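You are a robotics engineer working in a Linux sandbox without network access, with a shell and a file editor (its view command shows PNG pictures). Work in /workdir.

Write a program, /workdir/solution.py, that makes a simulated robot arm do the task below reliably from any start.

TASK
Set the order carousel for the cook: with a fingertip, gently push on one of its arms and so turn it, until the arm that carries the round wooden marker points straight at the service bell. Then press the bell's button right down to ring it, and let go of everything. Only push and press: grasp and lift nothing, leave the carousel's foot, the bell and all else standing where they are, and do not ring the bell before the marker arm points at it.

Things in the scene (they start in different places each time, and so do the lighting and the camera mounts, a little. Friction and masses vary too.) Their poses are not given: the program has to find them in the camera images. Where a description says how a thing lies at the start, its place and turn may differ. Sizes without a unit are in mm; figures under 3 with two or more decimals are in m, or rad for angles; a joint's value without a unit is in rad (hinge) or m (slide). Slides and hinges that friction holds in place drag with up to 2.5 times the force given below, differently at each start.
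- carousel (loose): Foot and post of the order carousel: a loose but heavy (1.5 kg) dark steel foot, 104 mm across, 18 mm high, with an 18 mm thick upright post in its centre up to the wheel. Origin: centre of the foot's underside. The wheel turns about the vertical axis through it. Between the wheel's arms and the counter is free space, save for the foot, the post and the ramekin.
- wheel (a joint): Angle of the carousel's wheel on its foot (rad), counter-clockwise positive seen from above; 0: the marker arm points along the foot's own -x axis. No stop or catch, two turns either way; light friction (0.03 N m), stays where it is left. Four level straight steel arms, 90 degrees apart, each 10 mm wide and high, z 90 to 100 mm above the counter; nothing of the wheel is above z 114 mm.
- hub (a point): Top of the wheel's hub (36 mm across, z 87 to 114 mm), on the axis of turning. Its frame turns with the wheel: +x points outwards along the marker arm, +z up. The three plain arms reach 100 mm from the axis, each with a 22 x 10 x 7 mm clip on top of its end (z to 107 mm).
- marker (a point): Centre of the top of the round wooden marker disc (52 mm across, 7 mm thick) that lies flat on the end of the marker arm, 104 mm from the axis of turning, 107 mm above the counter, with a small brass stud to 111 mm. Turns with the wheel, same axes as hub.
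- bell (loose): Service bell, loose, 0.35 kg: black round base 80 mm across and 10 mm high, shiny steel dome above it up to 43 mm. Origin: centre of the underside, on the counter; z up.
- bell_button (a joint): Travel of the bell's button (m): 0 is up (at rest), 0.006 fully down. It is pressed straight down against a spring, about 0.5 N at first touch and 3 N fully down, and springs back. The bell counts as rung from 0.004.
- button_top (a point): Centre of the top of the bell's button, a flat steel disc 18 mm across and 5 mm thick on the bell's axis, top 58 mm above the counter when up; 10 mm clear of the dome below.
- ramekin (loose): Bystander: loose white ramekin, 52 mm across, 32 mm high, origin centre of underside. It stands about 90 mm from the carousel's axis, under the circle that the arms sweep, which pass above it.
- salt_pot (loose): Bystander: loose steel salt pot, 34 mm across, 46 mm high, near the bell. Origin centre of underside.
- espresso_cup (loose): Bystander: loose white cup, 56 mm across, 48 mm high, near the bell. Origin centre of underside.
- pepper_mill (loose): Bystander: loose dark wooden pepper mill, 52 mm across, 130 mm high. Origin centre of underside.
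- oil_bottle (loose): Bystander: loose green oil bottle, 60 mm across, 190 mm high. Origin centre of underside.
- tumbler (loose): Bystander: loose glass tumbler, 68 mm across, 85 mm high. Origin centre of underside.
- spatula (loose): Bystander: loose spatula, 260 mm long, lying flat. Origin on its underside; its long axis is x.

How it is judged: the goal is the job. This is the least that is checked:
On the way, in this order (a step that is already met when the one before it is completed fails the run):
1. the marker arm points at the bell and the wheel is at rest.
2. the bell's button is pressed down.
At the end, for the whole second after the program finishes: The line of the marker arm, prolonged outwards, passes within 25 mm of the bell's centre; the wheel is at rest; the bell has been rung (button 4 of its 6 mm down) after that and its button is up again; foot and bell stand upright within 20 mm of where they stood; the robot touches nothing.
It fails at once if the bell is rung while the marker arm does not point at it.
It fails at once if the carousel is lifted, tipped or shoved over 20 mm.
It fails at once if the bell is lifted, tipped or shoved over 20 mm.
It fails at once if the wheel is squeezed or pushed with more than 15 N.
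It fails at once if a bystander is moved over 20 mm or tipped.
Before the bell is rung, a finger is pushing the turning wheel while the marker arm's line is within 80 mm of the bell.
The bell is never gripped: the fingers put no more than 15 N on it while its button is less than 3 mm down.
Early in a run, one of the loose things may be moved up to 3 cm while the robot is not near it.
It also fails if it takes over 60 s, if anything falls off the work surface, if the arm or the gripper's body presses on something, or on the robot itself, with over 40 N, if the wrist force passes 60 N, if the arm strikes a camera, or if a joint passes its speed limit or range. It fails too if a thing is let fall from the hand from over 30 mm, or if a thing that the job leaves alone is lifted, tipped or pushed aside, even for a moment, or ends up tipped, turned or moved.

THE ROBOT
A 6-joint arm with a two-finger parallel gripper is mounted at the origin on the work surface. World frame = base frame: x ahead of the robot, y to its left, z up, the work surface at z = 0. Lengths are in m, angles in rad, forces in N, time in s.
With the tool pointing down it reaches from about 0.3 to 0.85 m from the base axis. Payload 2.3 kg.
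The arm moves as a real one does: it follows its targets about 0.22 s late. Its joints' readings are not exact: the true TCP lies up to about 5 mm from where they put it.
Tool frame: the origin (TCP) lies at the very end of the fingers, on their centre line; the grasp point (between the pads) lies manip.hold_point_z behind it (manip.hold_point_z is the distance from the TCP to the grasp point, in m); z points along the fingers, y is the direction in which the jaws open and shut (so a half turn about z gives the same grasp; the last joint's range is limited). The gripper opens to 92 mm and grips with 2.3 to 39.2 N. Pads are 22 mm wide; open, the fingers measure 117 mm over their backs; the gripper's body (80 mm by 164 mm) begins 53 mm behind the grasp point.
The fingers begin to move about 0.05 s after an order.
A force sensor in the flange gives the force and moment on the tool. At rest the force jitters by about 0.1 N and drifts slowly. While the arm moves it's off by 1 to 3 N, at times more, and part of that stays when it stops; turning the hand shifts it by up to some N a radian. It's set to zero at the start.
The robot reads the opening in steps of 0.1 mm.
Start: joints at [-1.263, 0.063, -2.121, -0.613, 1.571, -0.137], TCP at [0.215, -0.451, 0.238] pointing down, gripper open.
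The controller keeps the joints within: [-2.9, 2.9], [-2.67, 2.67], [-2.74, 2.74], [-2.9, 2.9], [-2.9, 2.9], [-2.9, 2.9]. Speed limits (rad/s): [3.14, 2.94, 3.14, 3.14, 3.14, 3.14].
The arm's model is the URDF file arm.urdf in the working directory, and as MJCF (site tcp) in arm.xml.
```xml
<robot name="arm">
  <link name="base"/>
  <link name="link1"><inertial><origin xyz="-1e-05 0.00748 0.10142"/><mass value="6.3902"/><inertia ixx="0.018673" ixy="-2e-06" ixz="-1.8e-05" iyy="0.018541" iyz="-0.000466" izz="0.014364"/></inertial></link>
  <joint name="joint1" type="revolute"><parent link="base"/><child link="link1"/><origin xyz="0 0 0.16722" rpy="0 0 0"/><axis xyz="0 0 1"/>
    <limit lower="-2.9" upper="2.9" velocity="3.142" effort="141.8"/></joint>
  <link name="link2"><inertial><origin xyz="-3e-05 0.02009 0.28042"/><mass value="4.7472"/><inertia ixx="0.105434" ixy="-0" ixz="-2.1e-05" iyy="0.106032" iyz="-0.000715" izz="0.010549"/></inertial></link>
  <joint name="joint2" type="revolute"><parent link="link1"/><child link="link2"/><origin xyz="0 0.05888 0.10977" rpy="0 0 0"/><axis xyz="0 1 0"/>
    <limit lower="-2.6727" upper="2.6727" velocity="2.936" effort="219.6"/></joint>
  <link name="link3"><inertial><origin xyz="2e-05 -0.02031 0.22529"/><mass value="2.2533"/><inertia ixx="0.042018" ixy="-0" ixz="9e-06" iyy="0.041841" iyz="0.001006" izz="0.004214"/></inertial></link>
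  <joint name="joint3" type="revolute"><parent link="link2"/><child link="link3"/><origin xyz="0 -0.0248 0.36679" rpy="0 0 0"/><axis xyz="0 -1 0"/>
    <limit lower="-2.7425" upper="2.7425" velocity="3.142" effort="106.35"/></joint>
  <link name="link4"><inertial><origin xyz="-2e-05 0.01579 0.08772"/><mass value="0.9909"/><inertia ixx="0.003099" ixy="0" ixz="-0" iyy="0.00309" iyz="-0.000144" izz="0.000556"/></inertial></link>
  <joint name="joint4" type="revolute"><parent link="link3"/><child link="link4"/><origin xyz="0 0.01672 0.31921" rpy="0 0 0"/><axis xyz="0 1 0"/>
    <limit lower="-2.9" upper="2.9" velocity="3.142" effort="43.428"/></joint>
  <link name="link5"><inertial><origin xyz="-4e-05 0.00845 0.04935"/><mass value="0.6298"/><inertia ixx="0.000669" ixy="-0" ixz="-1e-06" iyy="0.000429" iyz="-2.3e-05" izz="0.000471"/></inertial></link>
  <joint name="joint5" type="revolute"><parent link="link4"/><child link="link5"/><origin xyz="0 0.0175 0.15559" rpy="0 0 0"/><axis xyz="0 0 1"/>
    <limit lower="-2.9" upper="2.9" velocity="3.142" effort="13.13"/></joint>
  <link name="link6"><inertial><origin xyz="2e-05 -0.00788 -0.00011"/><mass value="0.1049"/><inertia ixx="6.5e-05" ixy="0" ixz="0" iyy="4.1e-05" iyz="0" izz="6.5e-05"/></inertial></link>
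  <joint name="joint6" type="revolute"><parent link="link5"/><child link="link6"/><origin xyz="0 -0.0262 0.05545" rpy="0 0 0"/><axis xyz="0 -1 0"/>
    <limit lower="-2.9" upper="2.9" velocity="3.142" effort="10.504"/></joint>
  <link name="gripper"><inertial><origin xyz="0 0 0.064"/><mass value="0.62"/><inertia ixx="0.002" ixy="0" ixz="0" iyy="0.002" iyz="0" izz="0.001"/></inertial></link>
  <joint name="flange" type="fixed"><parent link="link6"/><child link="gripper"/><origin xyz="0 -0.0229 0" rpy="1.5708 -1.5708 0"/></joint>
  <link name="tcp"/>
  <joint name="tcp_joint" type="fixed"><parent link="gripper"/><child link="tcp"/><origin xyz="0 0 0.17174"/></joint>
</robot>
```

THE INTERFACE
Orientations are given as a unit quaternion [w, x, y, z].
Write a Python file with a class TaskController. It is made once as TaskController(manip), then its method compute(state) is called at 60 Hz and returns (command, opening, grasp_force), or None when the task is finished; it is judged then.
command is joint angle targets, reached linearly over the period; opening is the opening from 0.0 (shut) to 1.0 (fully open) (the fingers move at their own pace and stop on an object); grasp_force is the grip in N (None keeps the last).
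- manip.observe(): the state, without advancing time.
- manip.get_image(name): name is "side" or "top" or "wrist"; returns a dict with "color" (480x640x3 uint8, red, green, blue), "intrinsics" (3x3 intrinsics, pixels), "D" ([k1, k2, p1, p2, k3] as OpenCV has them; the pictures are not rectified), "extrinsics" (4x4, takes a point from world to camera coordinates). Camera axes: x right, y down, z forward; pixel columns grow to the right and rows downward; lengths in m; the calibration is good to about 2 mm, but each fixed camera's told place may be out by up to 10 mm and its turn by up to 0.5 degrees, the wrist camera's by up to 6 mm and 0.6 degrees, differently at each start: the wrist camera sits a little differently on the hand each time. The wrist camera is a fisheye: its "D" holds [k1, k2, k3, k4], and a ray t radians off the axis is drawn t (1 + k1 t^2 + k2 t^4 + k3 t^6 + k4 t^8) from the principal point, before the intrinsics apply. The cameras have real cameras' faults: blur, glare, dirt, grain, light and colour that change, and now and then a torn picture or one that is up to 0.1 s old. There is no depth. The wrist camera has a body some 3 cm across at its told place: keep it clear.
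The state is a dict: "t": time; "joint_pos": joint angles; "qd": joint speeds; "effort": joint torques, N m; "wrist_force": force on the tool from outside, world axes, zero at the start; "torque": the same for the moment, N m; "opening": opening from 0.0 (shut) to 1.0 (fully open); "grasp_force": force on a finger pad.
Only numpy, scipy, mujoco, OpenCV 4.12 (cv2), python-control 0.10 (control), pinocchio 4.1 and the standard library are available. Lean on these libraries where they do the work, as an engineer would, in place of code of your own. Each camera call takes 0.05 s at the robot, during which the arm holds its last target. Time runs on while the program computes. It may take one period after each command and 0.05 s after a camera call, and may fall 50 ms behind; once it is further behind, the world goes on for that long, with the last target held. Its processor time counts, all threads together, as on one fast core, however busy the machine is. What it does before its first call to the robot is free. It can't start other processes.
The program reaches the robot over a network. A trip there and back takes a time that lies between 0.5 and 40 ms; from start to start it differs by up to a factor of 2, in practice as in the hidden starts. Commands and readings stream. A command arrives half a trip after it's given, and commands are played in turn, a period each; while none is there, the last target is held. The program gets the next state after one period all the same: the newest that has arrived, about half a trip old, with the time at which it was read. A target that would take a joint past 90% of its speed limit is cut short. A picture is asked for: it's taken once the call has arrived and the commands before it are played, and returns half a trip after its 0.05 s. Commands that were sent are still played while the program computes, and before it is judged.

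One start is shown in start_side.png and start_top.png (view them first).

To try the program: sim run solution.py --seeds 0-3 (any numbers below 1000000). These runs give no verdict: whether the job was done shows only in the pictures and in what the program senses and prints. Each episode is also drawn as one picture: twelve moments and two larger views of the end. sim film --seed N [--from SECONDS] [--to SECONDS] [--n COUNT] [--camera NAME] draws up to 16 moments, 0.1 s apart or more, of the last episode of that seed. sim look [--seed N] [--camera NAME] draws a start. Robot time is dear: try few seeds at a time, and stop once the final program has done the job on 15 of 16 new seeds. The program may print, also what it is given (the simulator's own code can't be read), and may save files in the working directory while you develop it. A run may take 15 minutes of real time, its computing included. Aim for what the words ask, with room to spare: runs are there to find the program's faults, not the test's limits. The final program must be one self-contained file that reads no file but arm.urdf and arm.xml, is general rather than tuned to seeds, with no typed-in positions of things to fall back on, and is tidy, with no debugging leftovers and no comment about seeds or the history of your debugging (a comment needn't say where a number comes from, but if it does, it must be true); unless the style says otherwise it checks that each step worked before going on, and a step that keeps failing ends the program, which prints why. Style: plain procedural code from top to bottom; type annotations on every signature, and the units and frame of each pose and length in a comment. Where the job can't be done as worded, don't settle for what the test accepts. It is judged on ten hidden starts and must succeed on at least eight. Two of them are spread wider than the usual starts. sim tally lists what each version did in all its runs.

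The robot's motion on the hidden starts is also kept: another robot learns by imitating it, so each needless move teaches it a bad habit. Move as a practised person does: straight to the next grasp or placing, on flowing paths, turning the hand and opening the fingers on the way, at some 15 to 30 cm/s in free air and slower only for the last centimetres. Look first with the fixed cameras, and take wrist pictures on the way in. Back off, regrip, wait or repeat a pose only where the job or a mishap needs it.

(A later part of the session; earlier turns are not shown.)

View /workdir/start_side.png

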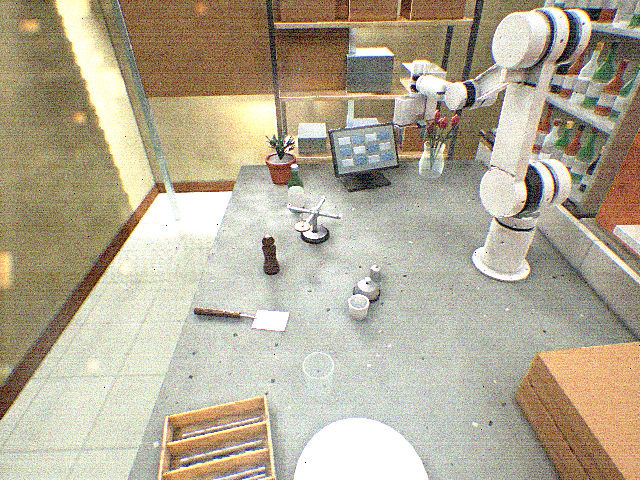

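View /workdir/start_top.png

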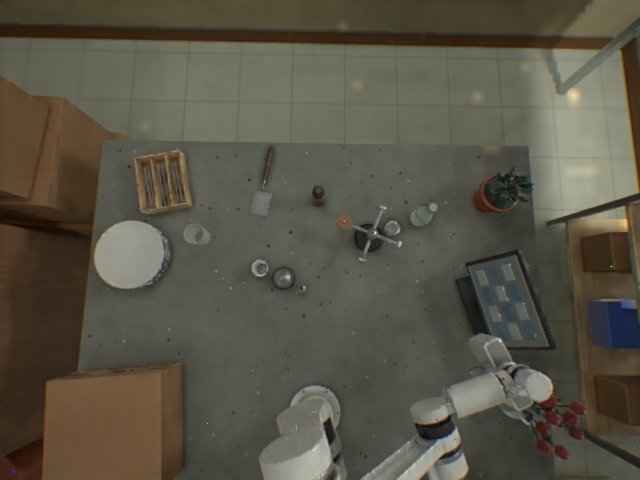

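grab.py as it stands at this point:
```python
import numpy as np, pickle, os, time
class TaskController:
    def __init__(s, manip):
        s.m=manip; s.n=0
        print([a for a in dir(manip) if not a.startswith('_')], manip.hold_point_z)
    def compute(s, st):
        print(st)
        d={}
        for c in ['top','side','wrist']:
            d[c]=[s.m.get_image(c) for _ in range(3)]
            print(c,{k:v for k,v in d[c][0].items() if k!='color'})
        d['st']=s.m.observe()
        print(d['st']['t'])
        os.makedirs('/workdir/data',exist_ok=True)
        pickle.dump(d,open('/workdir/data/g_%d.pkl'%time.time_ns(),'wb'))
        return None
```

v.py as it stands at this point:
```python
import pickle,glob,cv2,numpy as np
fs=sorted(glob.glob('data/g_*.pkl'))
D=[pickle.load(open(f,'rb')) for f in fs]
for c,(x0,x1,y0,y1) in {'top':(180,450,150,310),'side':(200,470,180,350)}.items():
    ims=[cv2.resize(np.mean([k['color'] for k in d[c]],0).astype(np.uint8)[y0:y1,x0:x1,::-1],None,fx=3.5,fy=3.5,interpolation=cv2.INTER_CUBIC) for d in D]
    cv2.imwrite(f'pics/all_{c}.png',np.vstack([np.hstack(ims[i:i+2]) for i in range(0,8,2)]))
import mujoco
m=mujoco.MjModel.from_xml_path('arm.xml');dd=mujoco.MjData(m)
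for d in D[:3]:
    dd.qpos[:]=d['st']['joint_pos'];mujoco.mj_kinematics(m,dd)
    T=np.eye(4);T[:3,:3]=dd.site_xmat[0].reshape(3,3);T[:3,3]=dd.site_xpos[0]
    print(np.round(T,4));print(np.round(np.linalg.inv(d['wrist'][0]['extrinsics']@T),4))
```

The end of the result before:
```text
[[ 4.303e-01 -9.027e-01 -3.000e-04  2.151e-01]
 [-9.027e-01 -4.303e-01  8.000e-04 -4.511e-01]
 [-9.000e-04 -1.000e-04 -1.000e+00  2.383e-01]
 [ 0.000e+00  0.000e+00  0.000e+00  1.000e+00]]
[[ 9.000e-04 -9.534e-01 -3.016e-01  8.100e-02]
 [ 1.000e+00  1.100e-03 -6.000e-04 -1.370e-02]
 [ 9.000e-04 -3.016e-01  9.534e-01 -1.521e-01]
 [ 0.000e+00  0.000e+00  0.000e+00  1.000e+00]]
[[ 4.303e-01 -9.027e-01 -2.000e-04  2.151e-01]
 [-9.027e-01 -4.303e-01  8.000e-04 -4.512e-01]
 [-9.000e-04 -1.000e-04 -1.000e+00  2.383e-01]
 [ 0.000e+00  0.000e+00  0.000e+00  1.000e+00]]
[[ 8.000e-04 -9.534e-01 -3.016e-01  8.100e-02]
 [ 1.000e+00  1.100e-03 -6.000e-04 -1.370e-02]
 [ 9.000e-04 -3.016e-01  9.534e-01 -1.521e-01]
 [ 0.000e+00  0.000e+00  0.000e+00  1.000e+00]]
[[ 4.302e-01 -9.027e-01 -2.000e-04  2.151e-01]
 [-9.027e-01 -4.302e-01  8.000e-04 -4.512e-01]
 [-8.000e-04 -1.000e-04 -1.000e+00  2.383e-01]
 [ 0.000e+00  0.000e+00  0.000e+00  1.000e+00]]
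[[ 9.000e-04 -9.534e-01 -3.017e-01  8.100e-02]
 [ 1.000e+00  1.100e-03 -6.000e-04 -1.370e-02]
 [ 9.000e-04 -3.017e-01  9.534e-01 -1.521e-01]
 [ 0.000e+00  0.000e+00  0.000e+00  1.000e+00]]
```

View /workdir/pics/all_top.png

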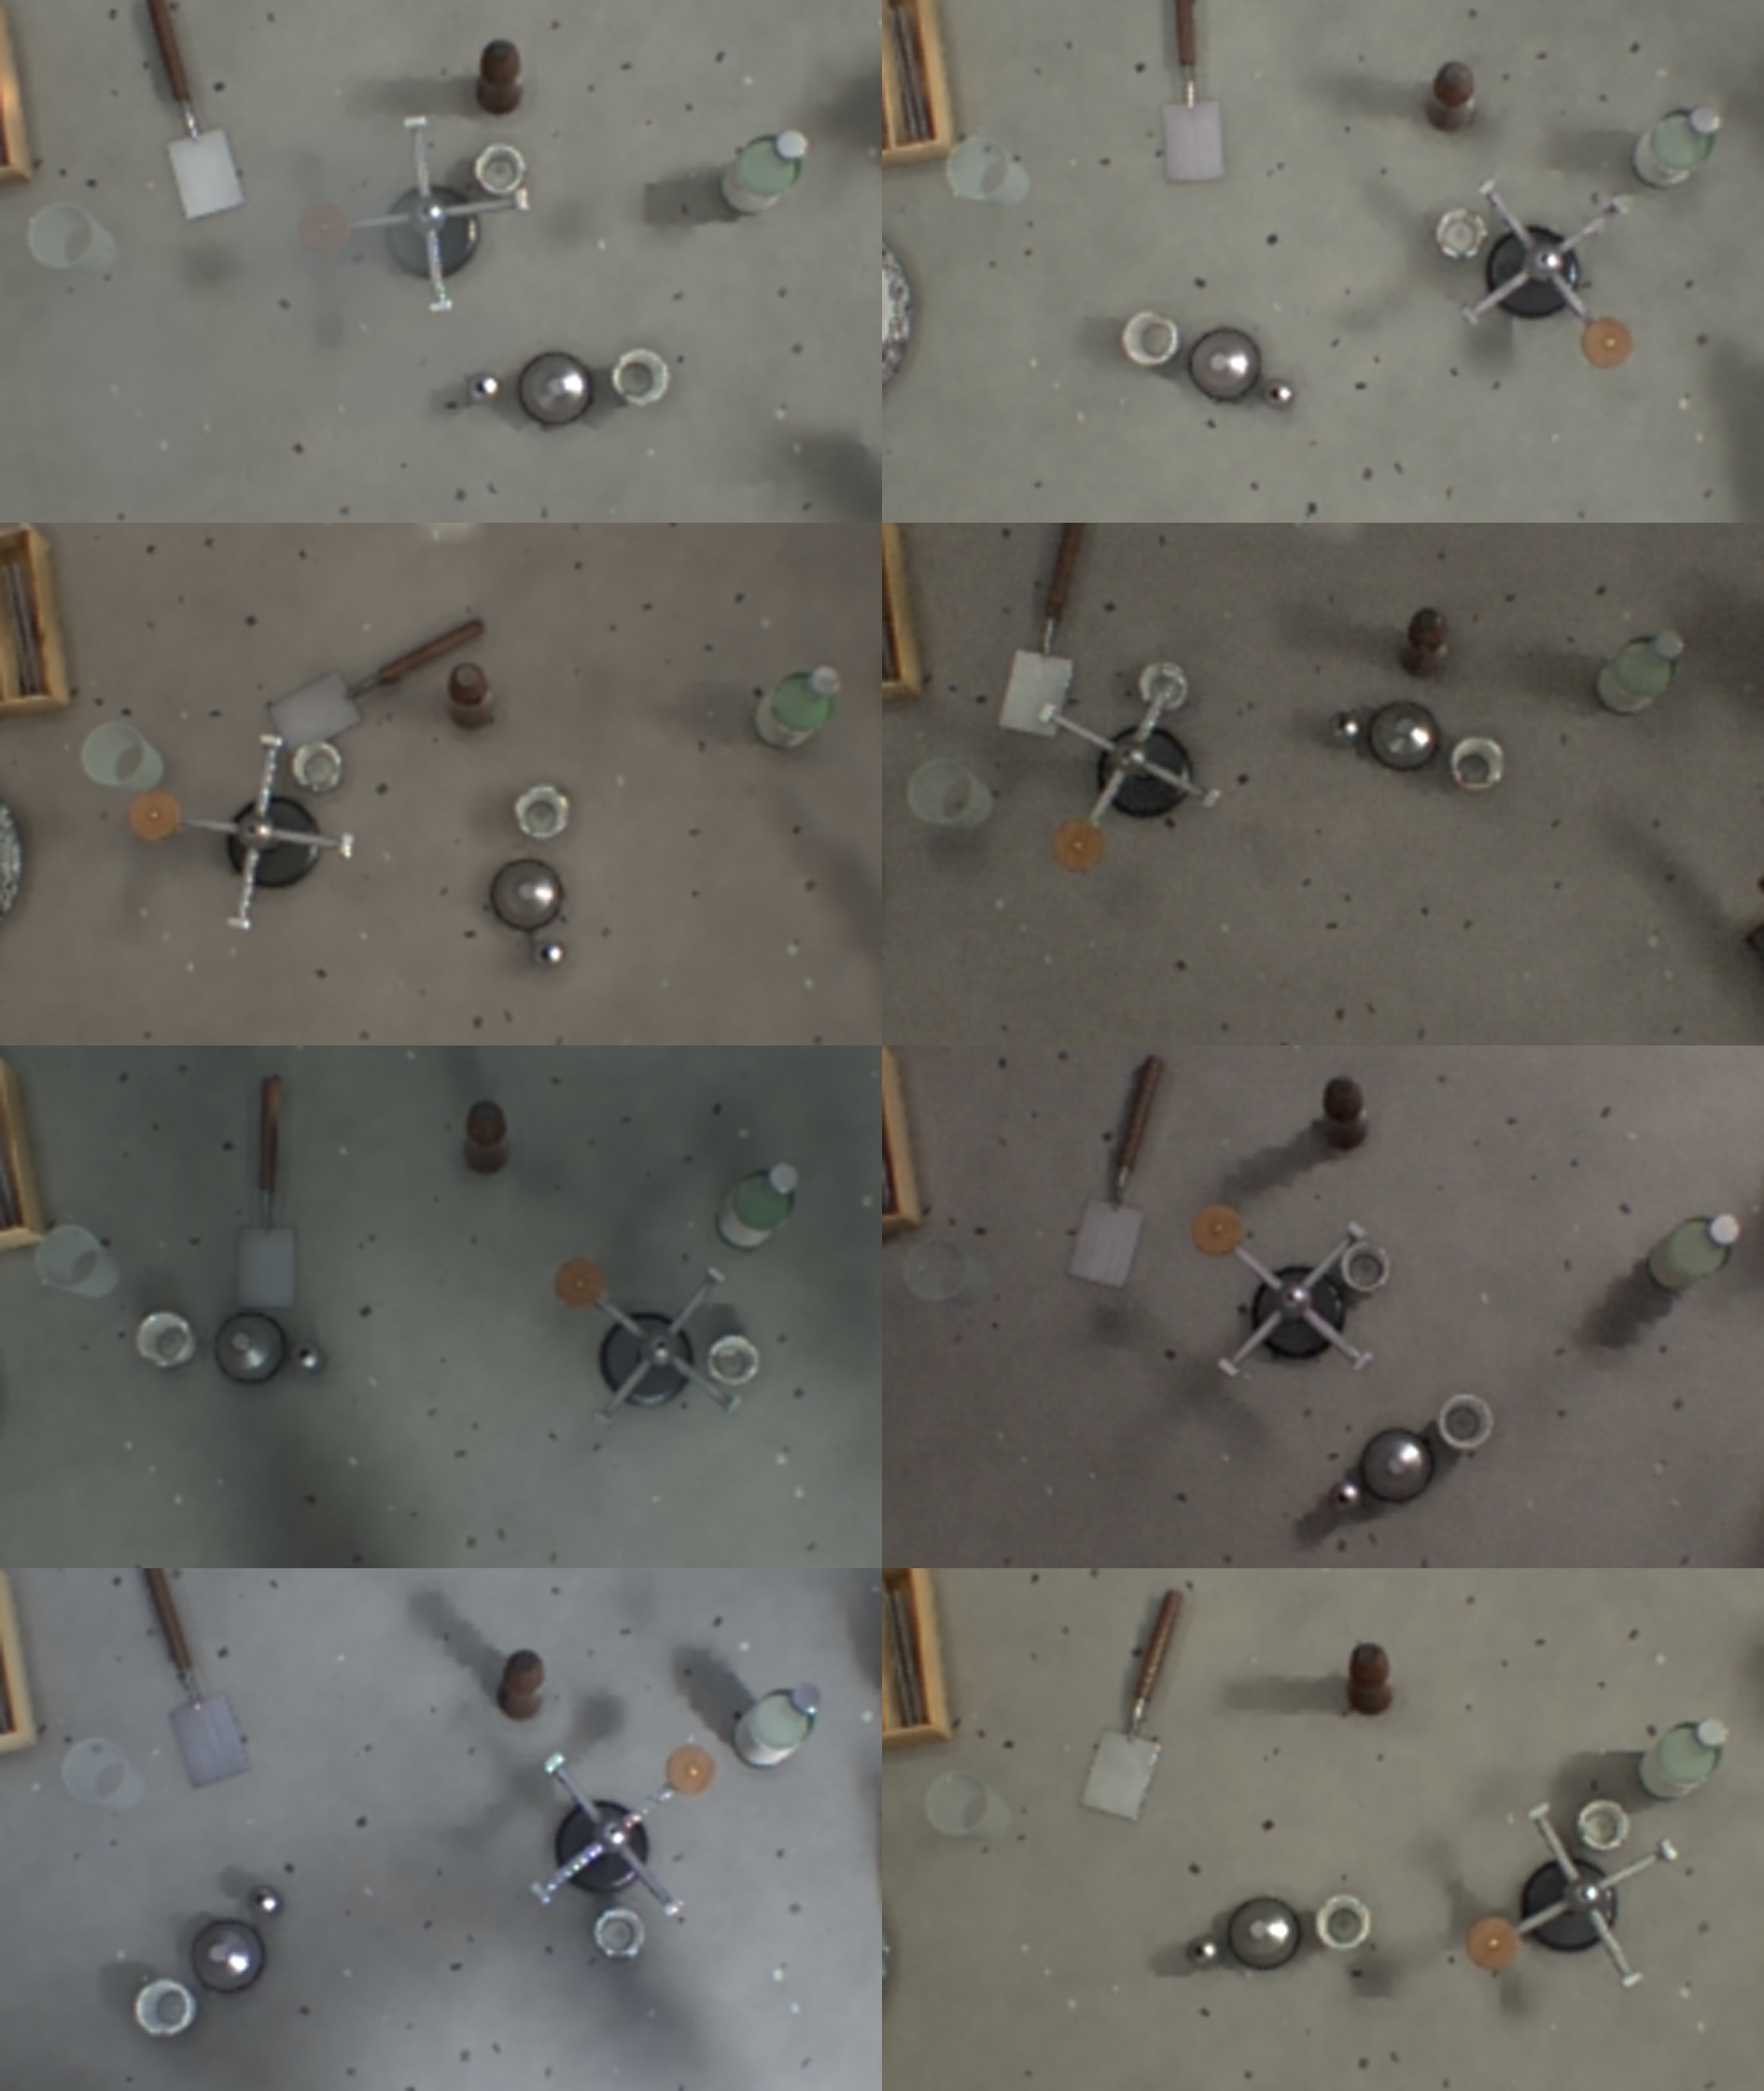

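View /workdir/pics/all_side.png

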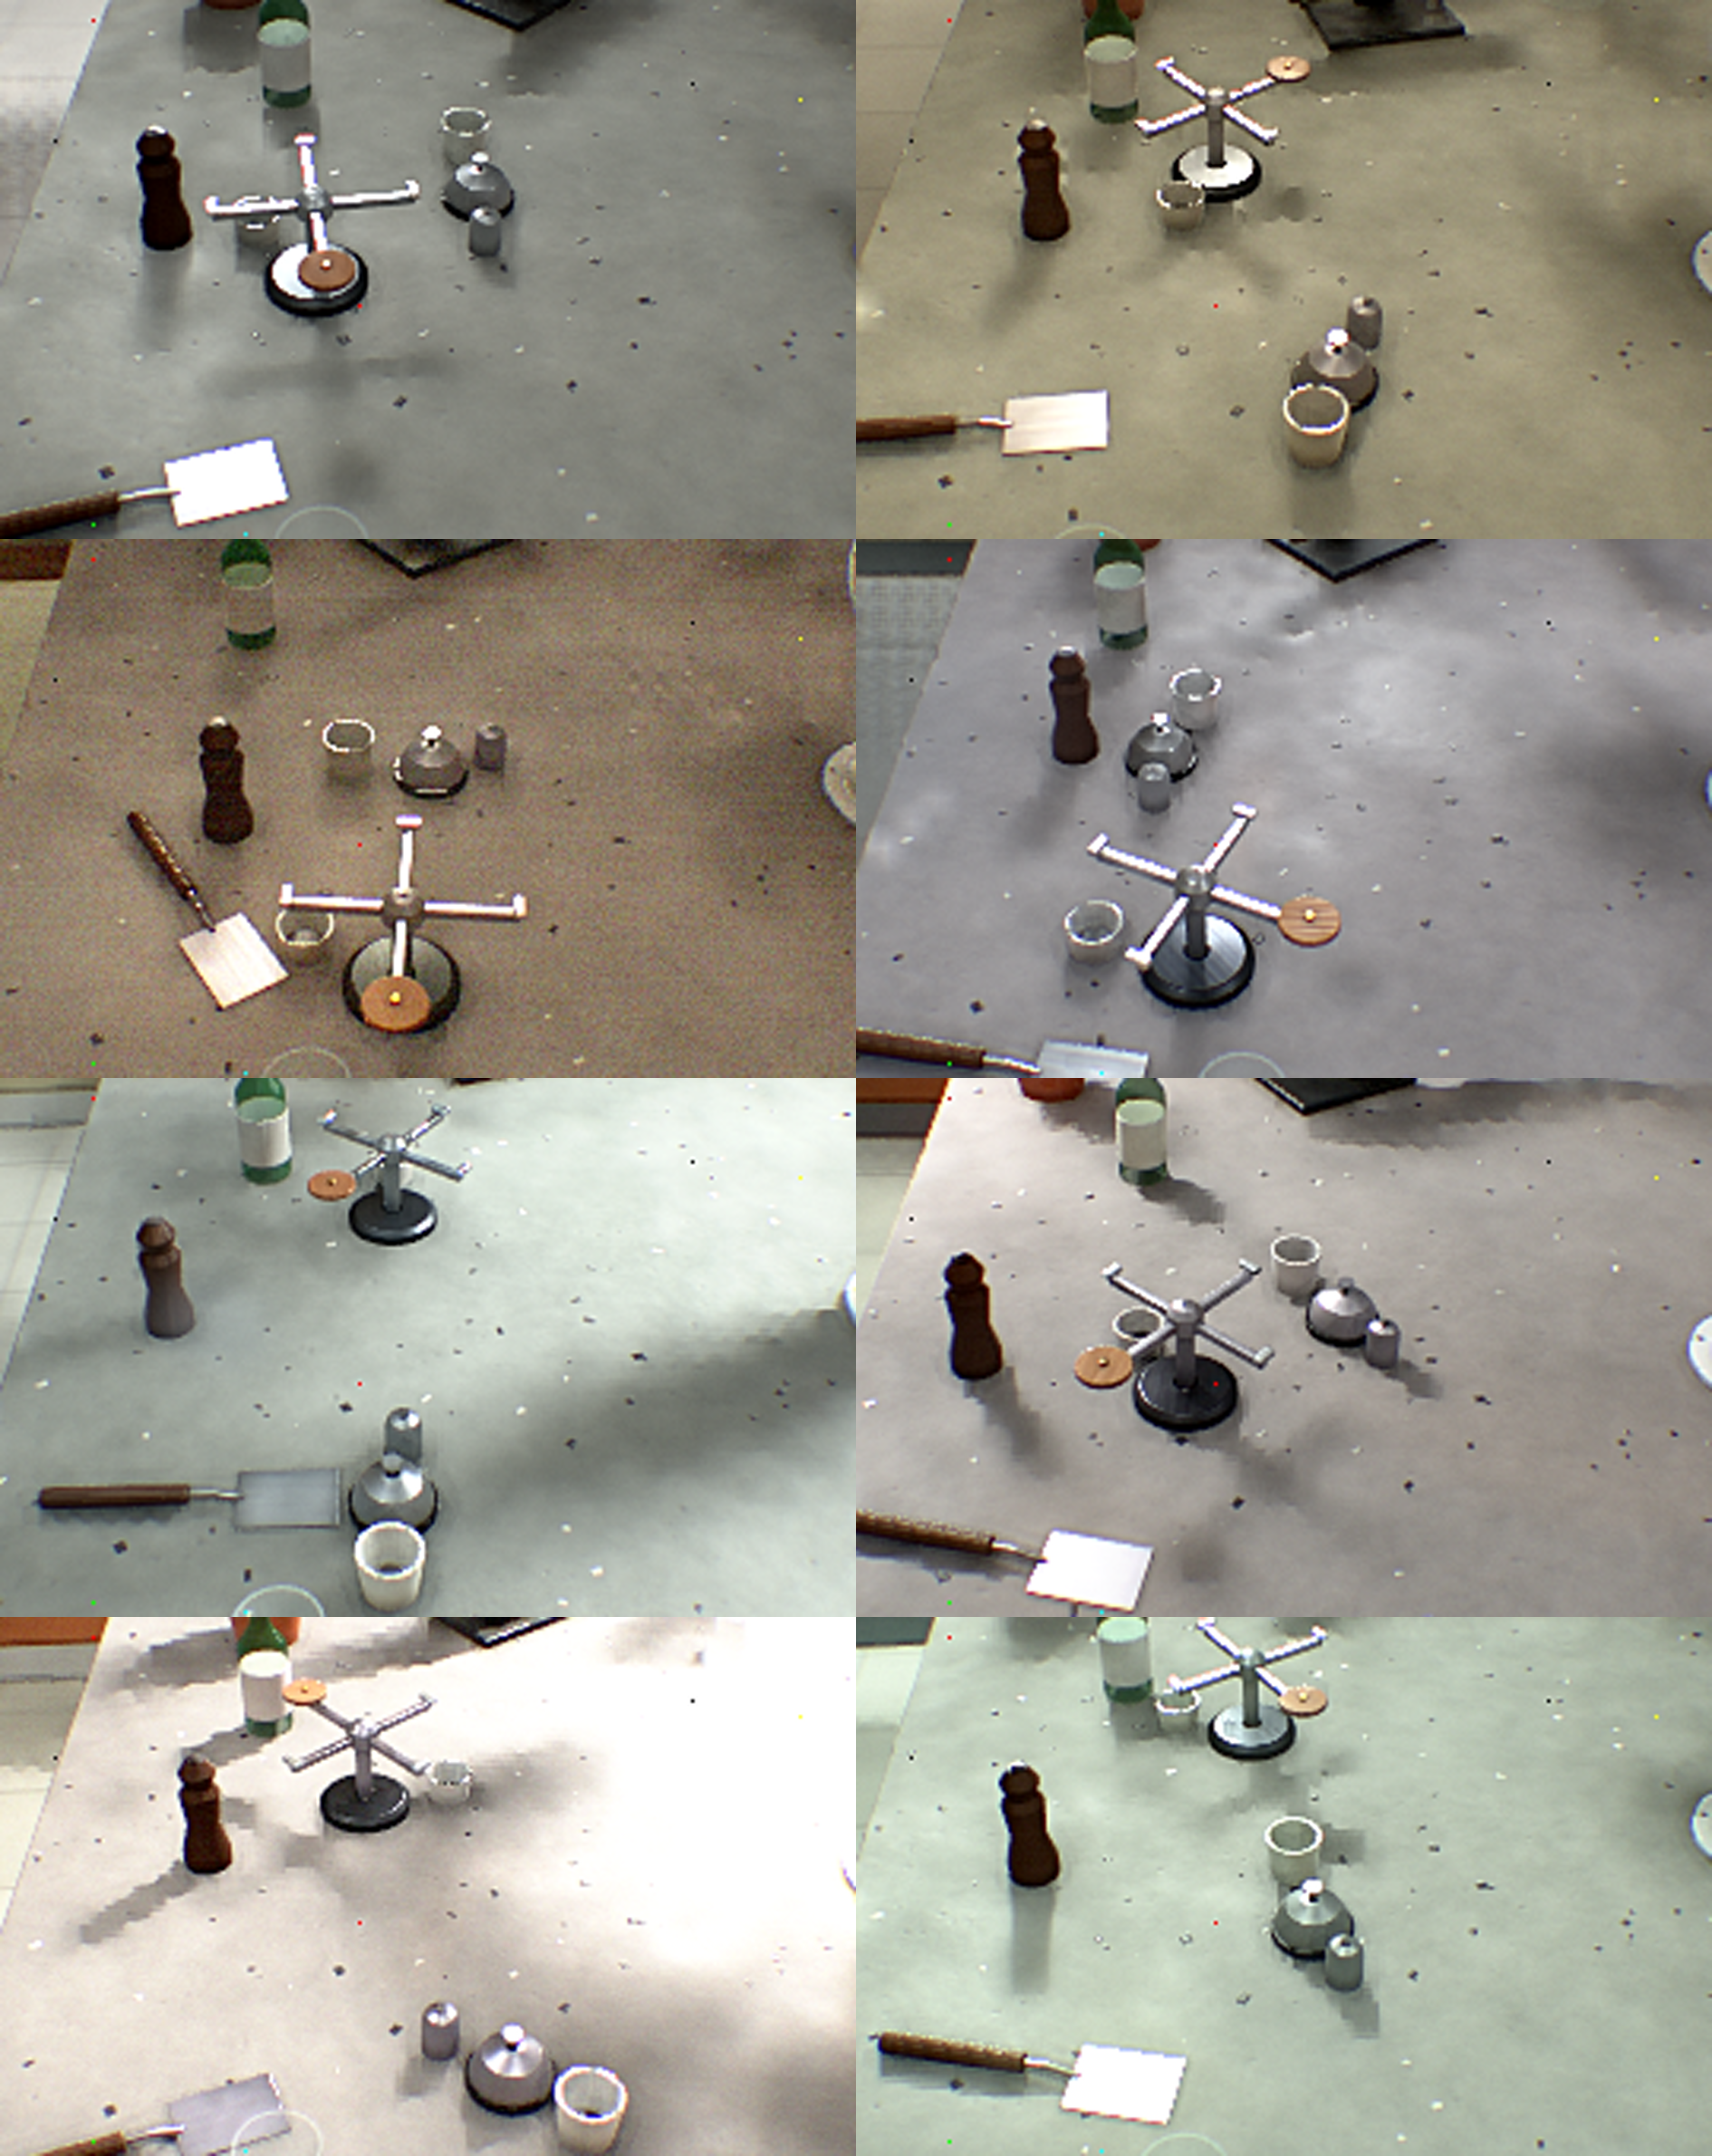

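```bash
cd /workdir; cat > grab.py <<'E'
import numpy as np, pickle, os, time
class TaskController:
    def __init__(s, manip):
        s.m=manip; s.n=0; s.d={'seq':[]}
    def compute(s, st):
        if s.n==0:
            s.q=st['joint_pos']
            for c in ['top','side','wrist']:
                s.d[c]=[s.m.get_image(c) for _ in range(3)]
            s.d['st']=s.m.observe()
        s.n+=1
        if s.n%24==0: s.d['seq'].append((st['t'],s.m.get_image('top')['color']))
        if st['t']>7:
            pickle.dump(s.d,open('/workdir/data/g_%d.pkl'%time.time_ns(),'wb'))
            return None
        return s.q,1.0,None
E
sim run grab.py --seeds 8-15 | grep -v '^  '
cat > v.py <<'E'
import pickle,glob,cv2,numpy as np
fs=sorted(glob.glob('data/g_*.pkl'))[8:]
D=[pickle.load(open(f,'rb')) for f in fs]
rows=[]
for d in D:
    def n(i):
        g=cv2.GaussianBlur(i[130:330,170:470].astype(np.float32).mean(2),(0,0),1.2);return np.log(g+5)-cv2.GaussianBlur(np.log(g+5),(0,0),8)
    a=n(d['top'][0]['color'])
    print([(round(t,1),int((abs(n(i)-a)>.15).sum())) for t,i in d['seq']])
    rows.append(np.hstack([d['top'][0]['color'][130:330,170:470,::-1],d['seq'][-1][1][130:330,170:470,::-1],cv2.cvtColor(np.clip(128+300*(n(d['seq'][-1][1])-a),0,255).astype(np.uint8),cv2.COLOR_GRAY2BGR)]))
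cv2.imwrite('pics/a.png',np.vstack([np.hstack(rows[i:i+2]) for i in range(0,8,2)]))
E
python v.py
```

View /workdir/pics/a.png

```text
seed 8: ran (8.32 s)
seed 9: ran (8.32 s)
seed 10: ran (8.32 s)
seed 11: ran (8.31 s)
seed 12: ran (8.31 s)
seed 13: ran (8.32 s)
seed 14: ran (8.31 s)
seed 15: ran (8.32 s)
seed 8 drawn, picture: /workdir/pics/film_16_8.png
seed 9 drawn, picture: /workdir/pics/film_16_9.png
seed 10 drawn, picture: /workdir/pics/film_16_10.png
seed 11 drawn, picture: /workdir/pics/film_16_11.png
seed 12 drawn, picture: /workdir/pics/film_16_12.png
seed 13 drawn, picture: /workdir/pics/film_16_13.png
seed 14 drawn, picture: /workdir/pics/film_16_14.png
seed 15 drawn, picture: /workdir/pics/film_16_15.png
8 run
[(0.9, 0), (1.3, 0), (1.8, 0), (2.2, 0), (2.7, 0), (3.1, 0), (3.6, 0), (4.0, 0), (4.5, 0), (5.0, 0), (5.4, 0), (5.8, 0), (6.3, 0), (6.8, 0)]
[(0.9, 11), (1.3, 6), (1.8, 5), (2.2, 7), (2.7, 0), (3.2, 10), (3.6, 10), (4.1, 7), (4.5, 3), (5.0, 5), (5.5, 0), (5.9, 3), (6.4, 10), (6.9, 0)]
[(0.9, 0), (1.3, 20), (1.8, 0), (2.2, 0), (2.7, 16), (3.1, 0), (3.6, 0), (4.0, 8), (4.5, 0), (4.9, 0), (5.4, 19), (5.8, 0), (6.3, 0), (6.8, 16)]
[(0.9, 0), (1.3, 0), (1.8, 0), (2.2, 0), (2.7, 0), (3.1, 0), (3.6, 0), (4.0, 0), (4.5, 0), (5.0, 0), (5.4, 0), (5.9, 0), (6.3, 0), (6.8, 0)]
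[(0.9, 0), (1.3, 0), (1.8, 0), (2.2, 0), (2.7, 0), (3.1, 0), (3.6, 0), (4.0, 0), (4.5, 0), (5.0, 0), (5.4, 0), (5.9, 0), (6.3, 0), (6.8, 0)]
[(0.9, 0), (1.3, 0), (1.8, 1), (2.3, 0), (2.7, 1), (3.2, 0), (3.6, 0), (4.1, 0), (4.6, 0), (5.0, 0), (5.5, 0), (6.0, 0), (6.4, 0), (6.9, 0)]
[(0.9, 0), (1.3, 0), (1.8, 0), (2.2, 0), (2.7, 0), (3.1, 0), (3.6, 0), (4.0, 0), (4.5, 0), (4.9, 0), (5.4, 0), (5.8, 0), (6.3, 0), (6.8, 0)]
[(0.9, 0), (1.3, 0), (1.8, 0), (2.2, 0), (2.7, 0), (3.1, 0), (3.6, 0), (4.0, 0), (4.5, 0), (4.9, 0), (5.4, 0), (5.8, 0), (6.3, 0), (6.8, 0)]
```

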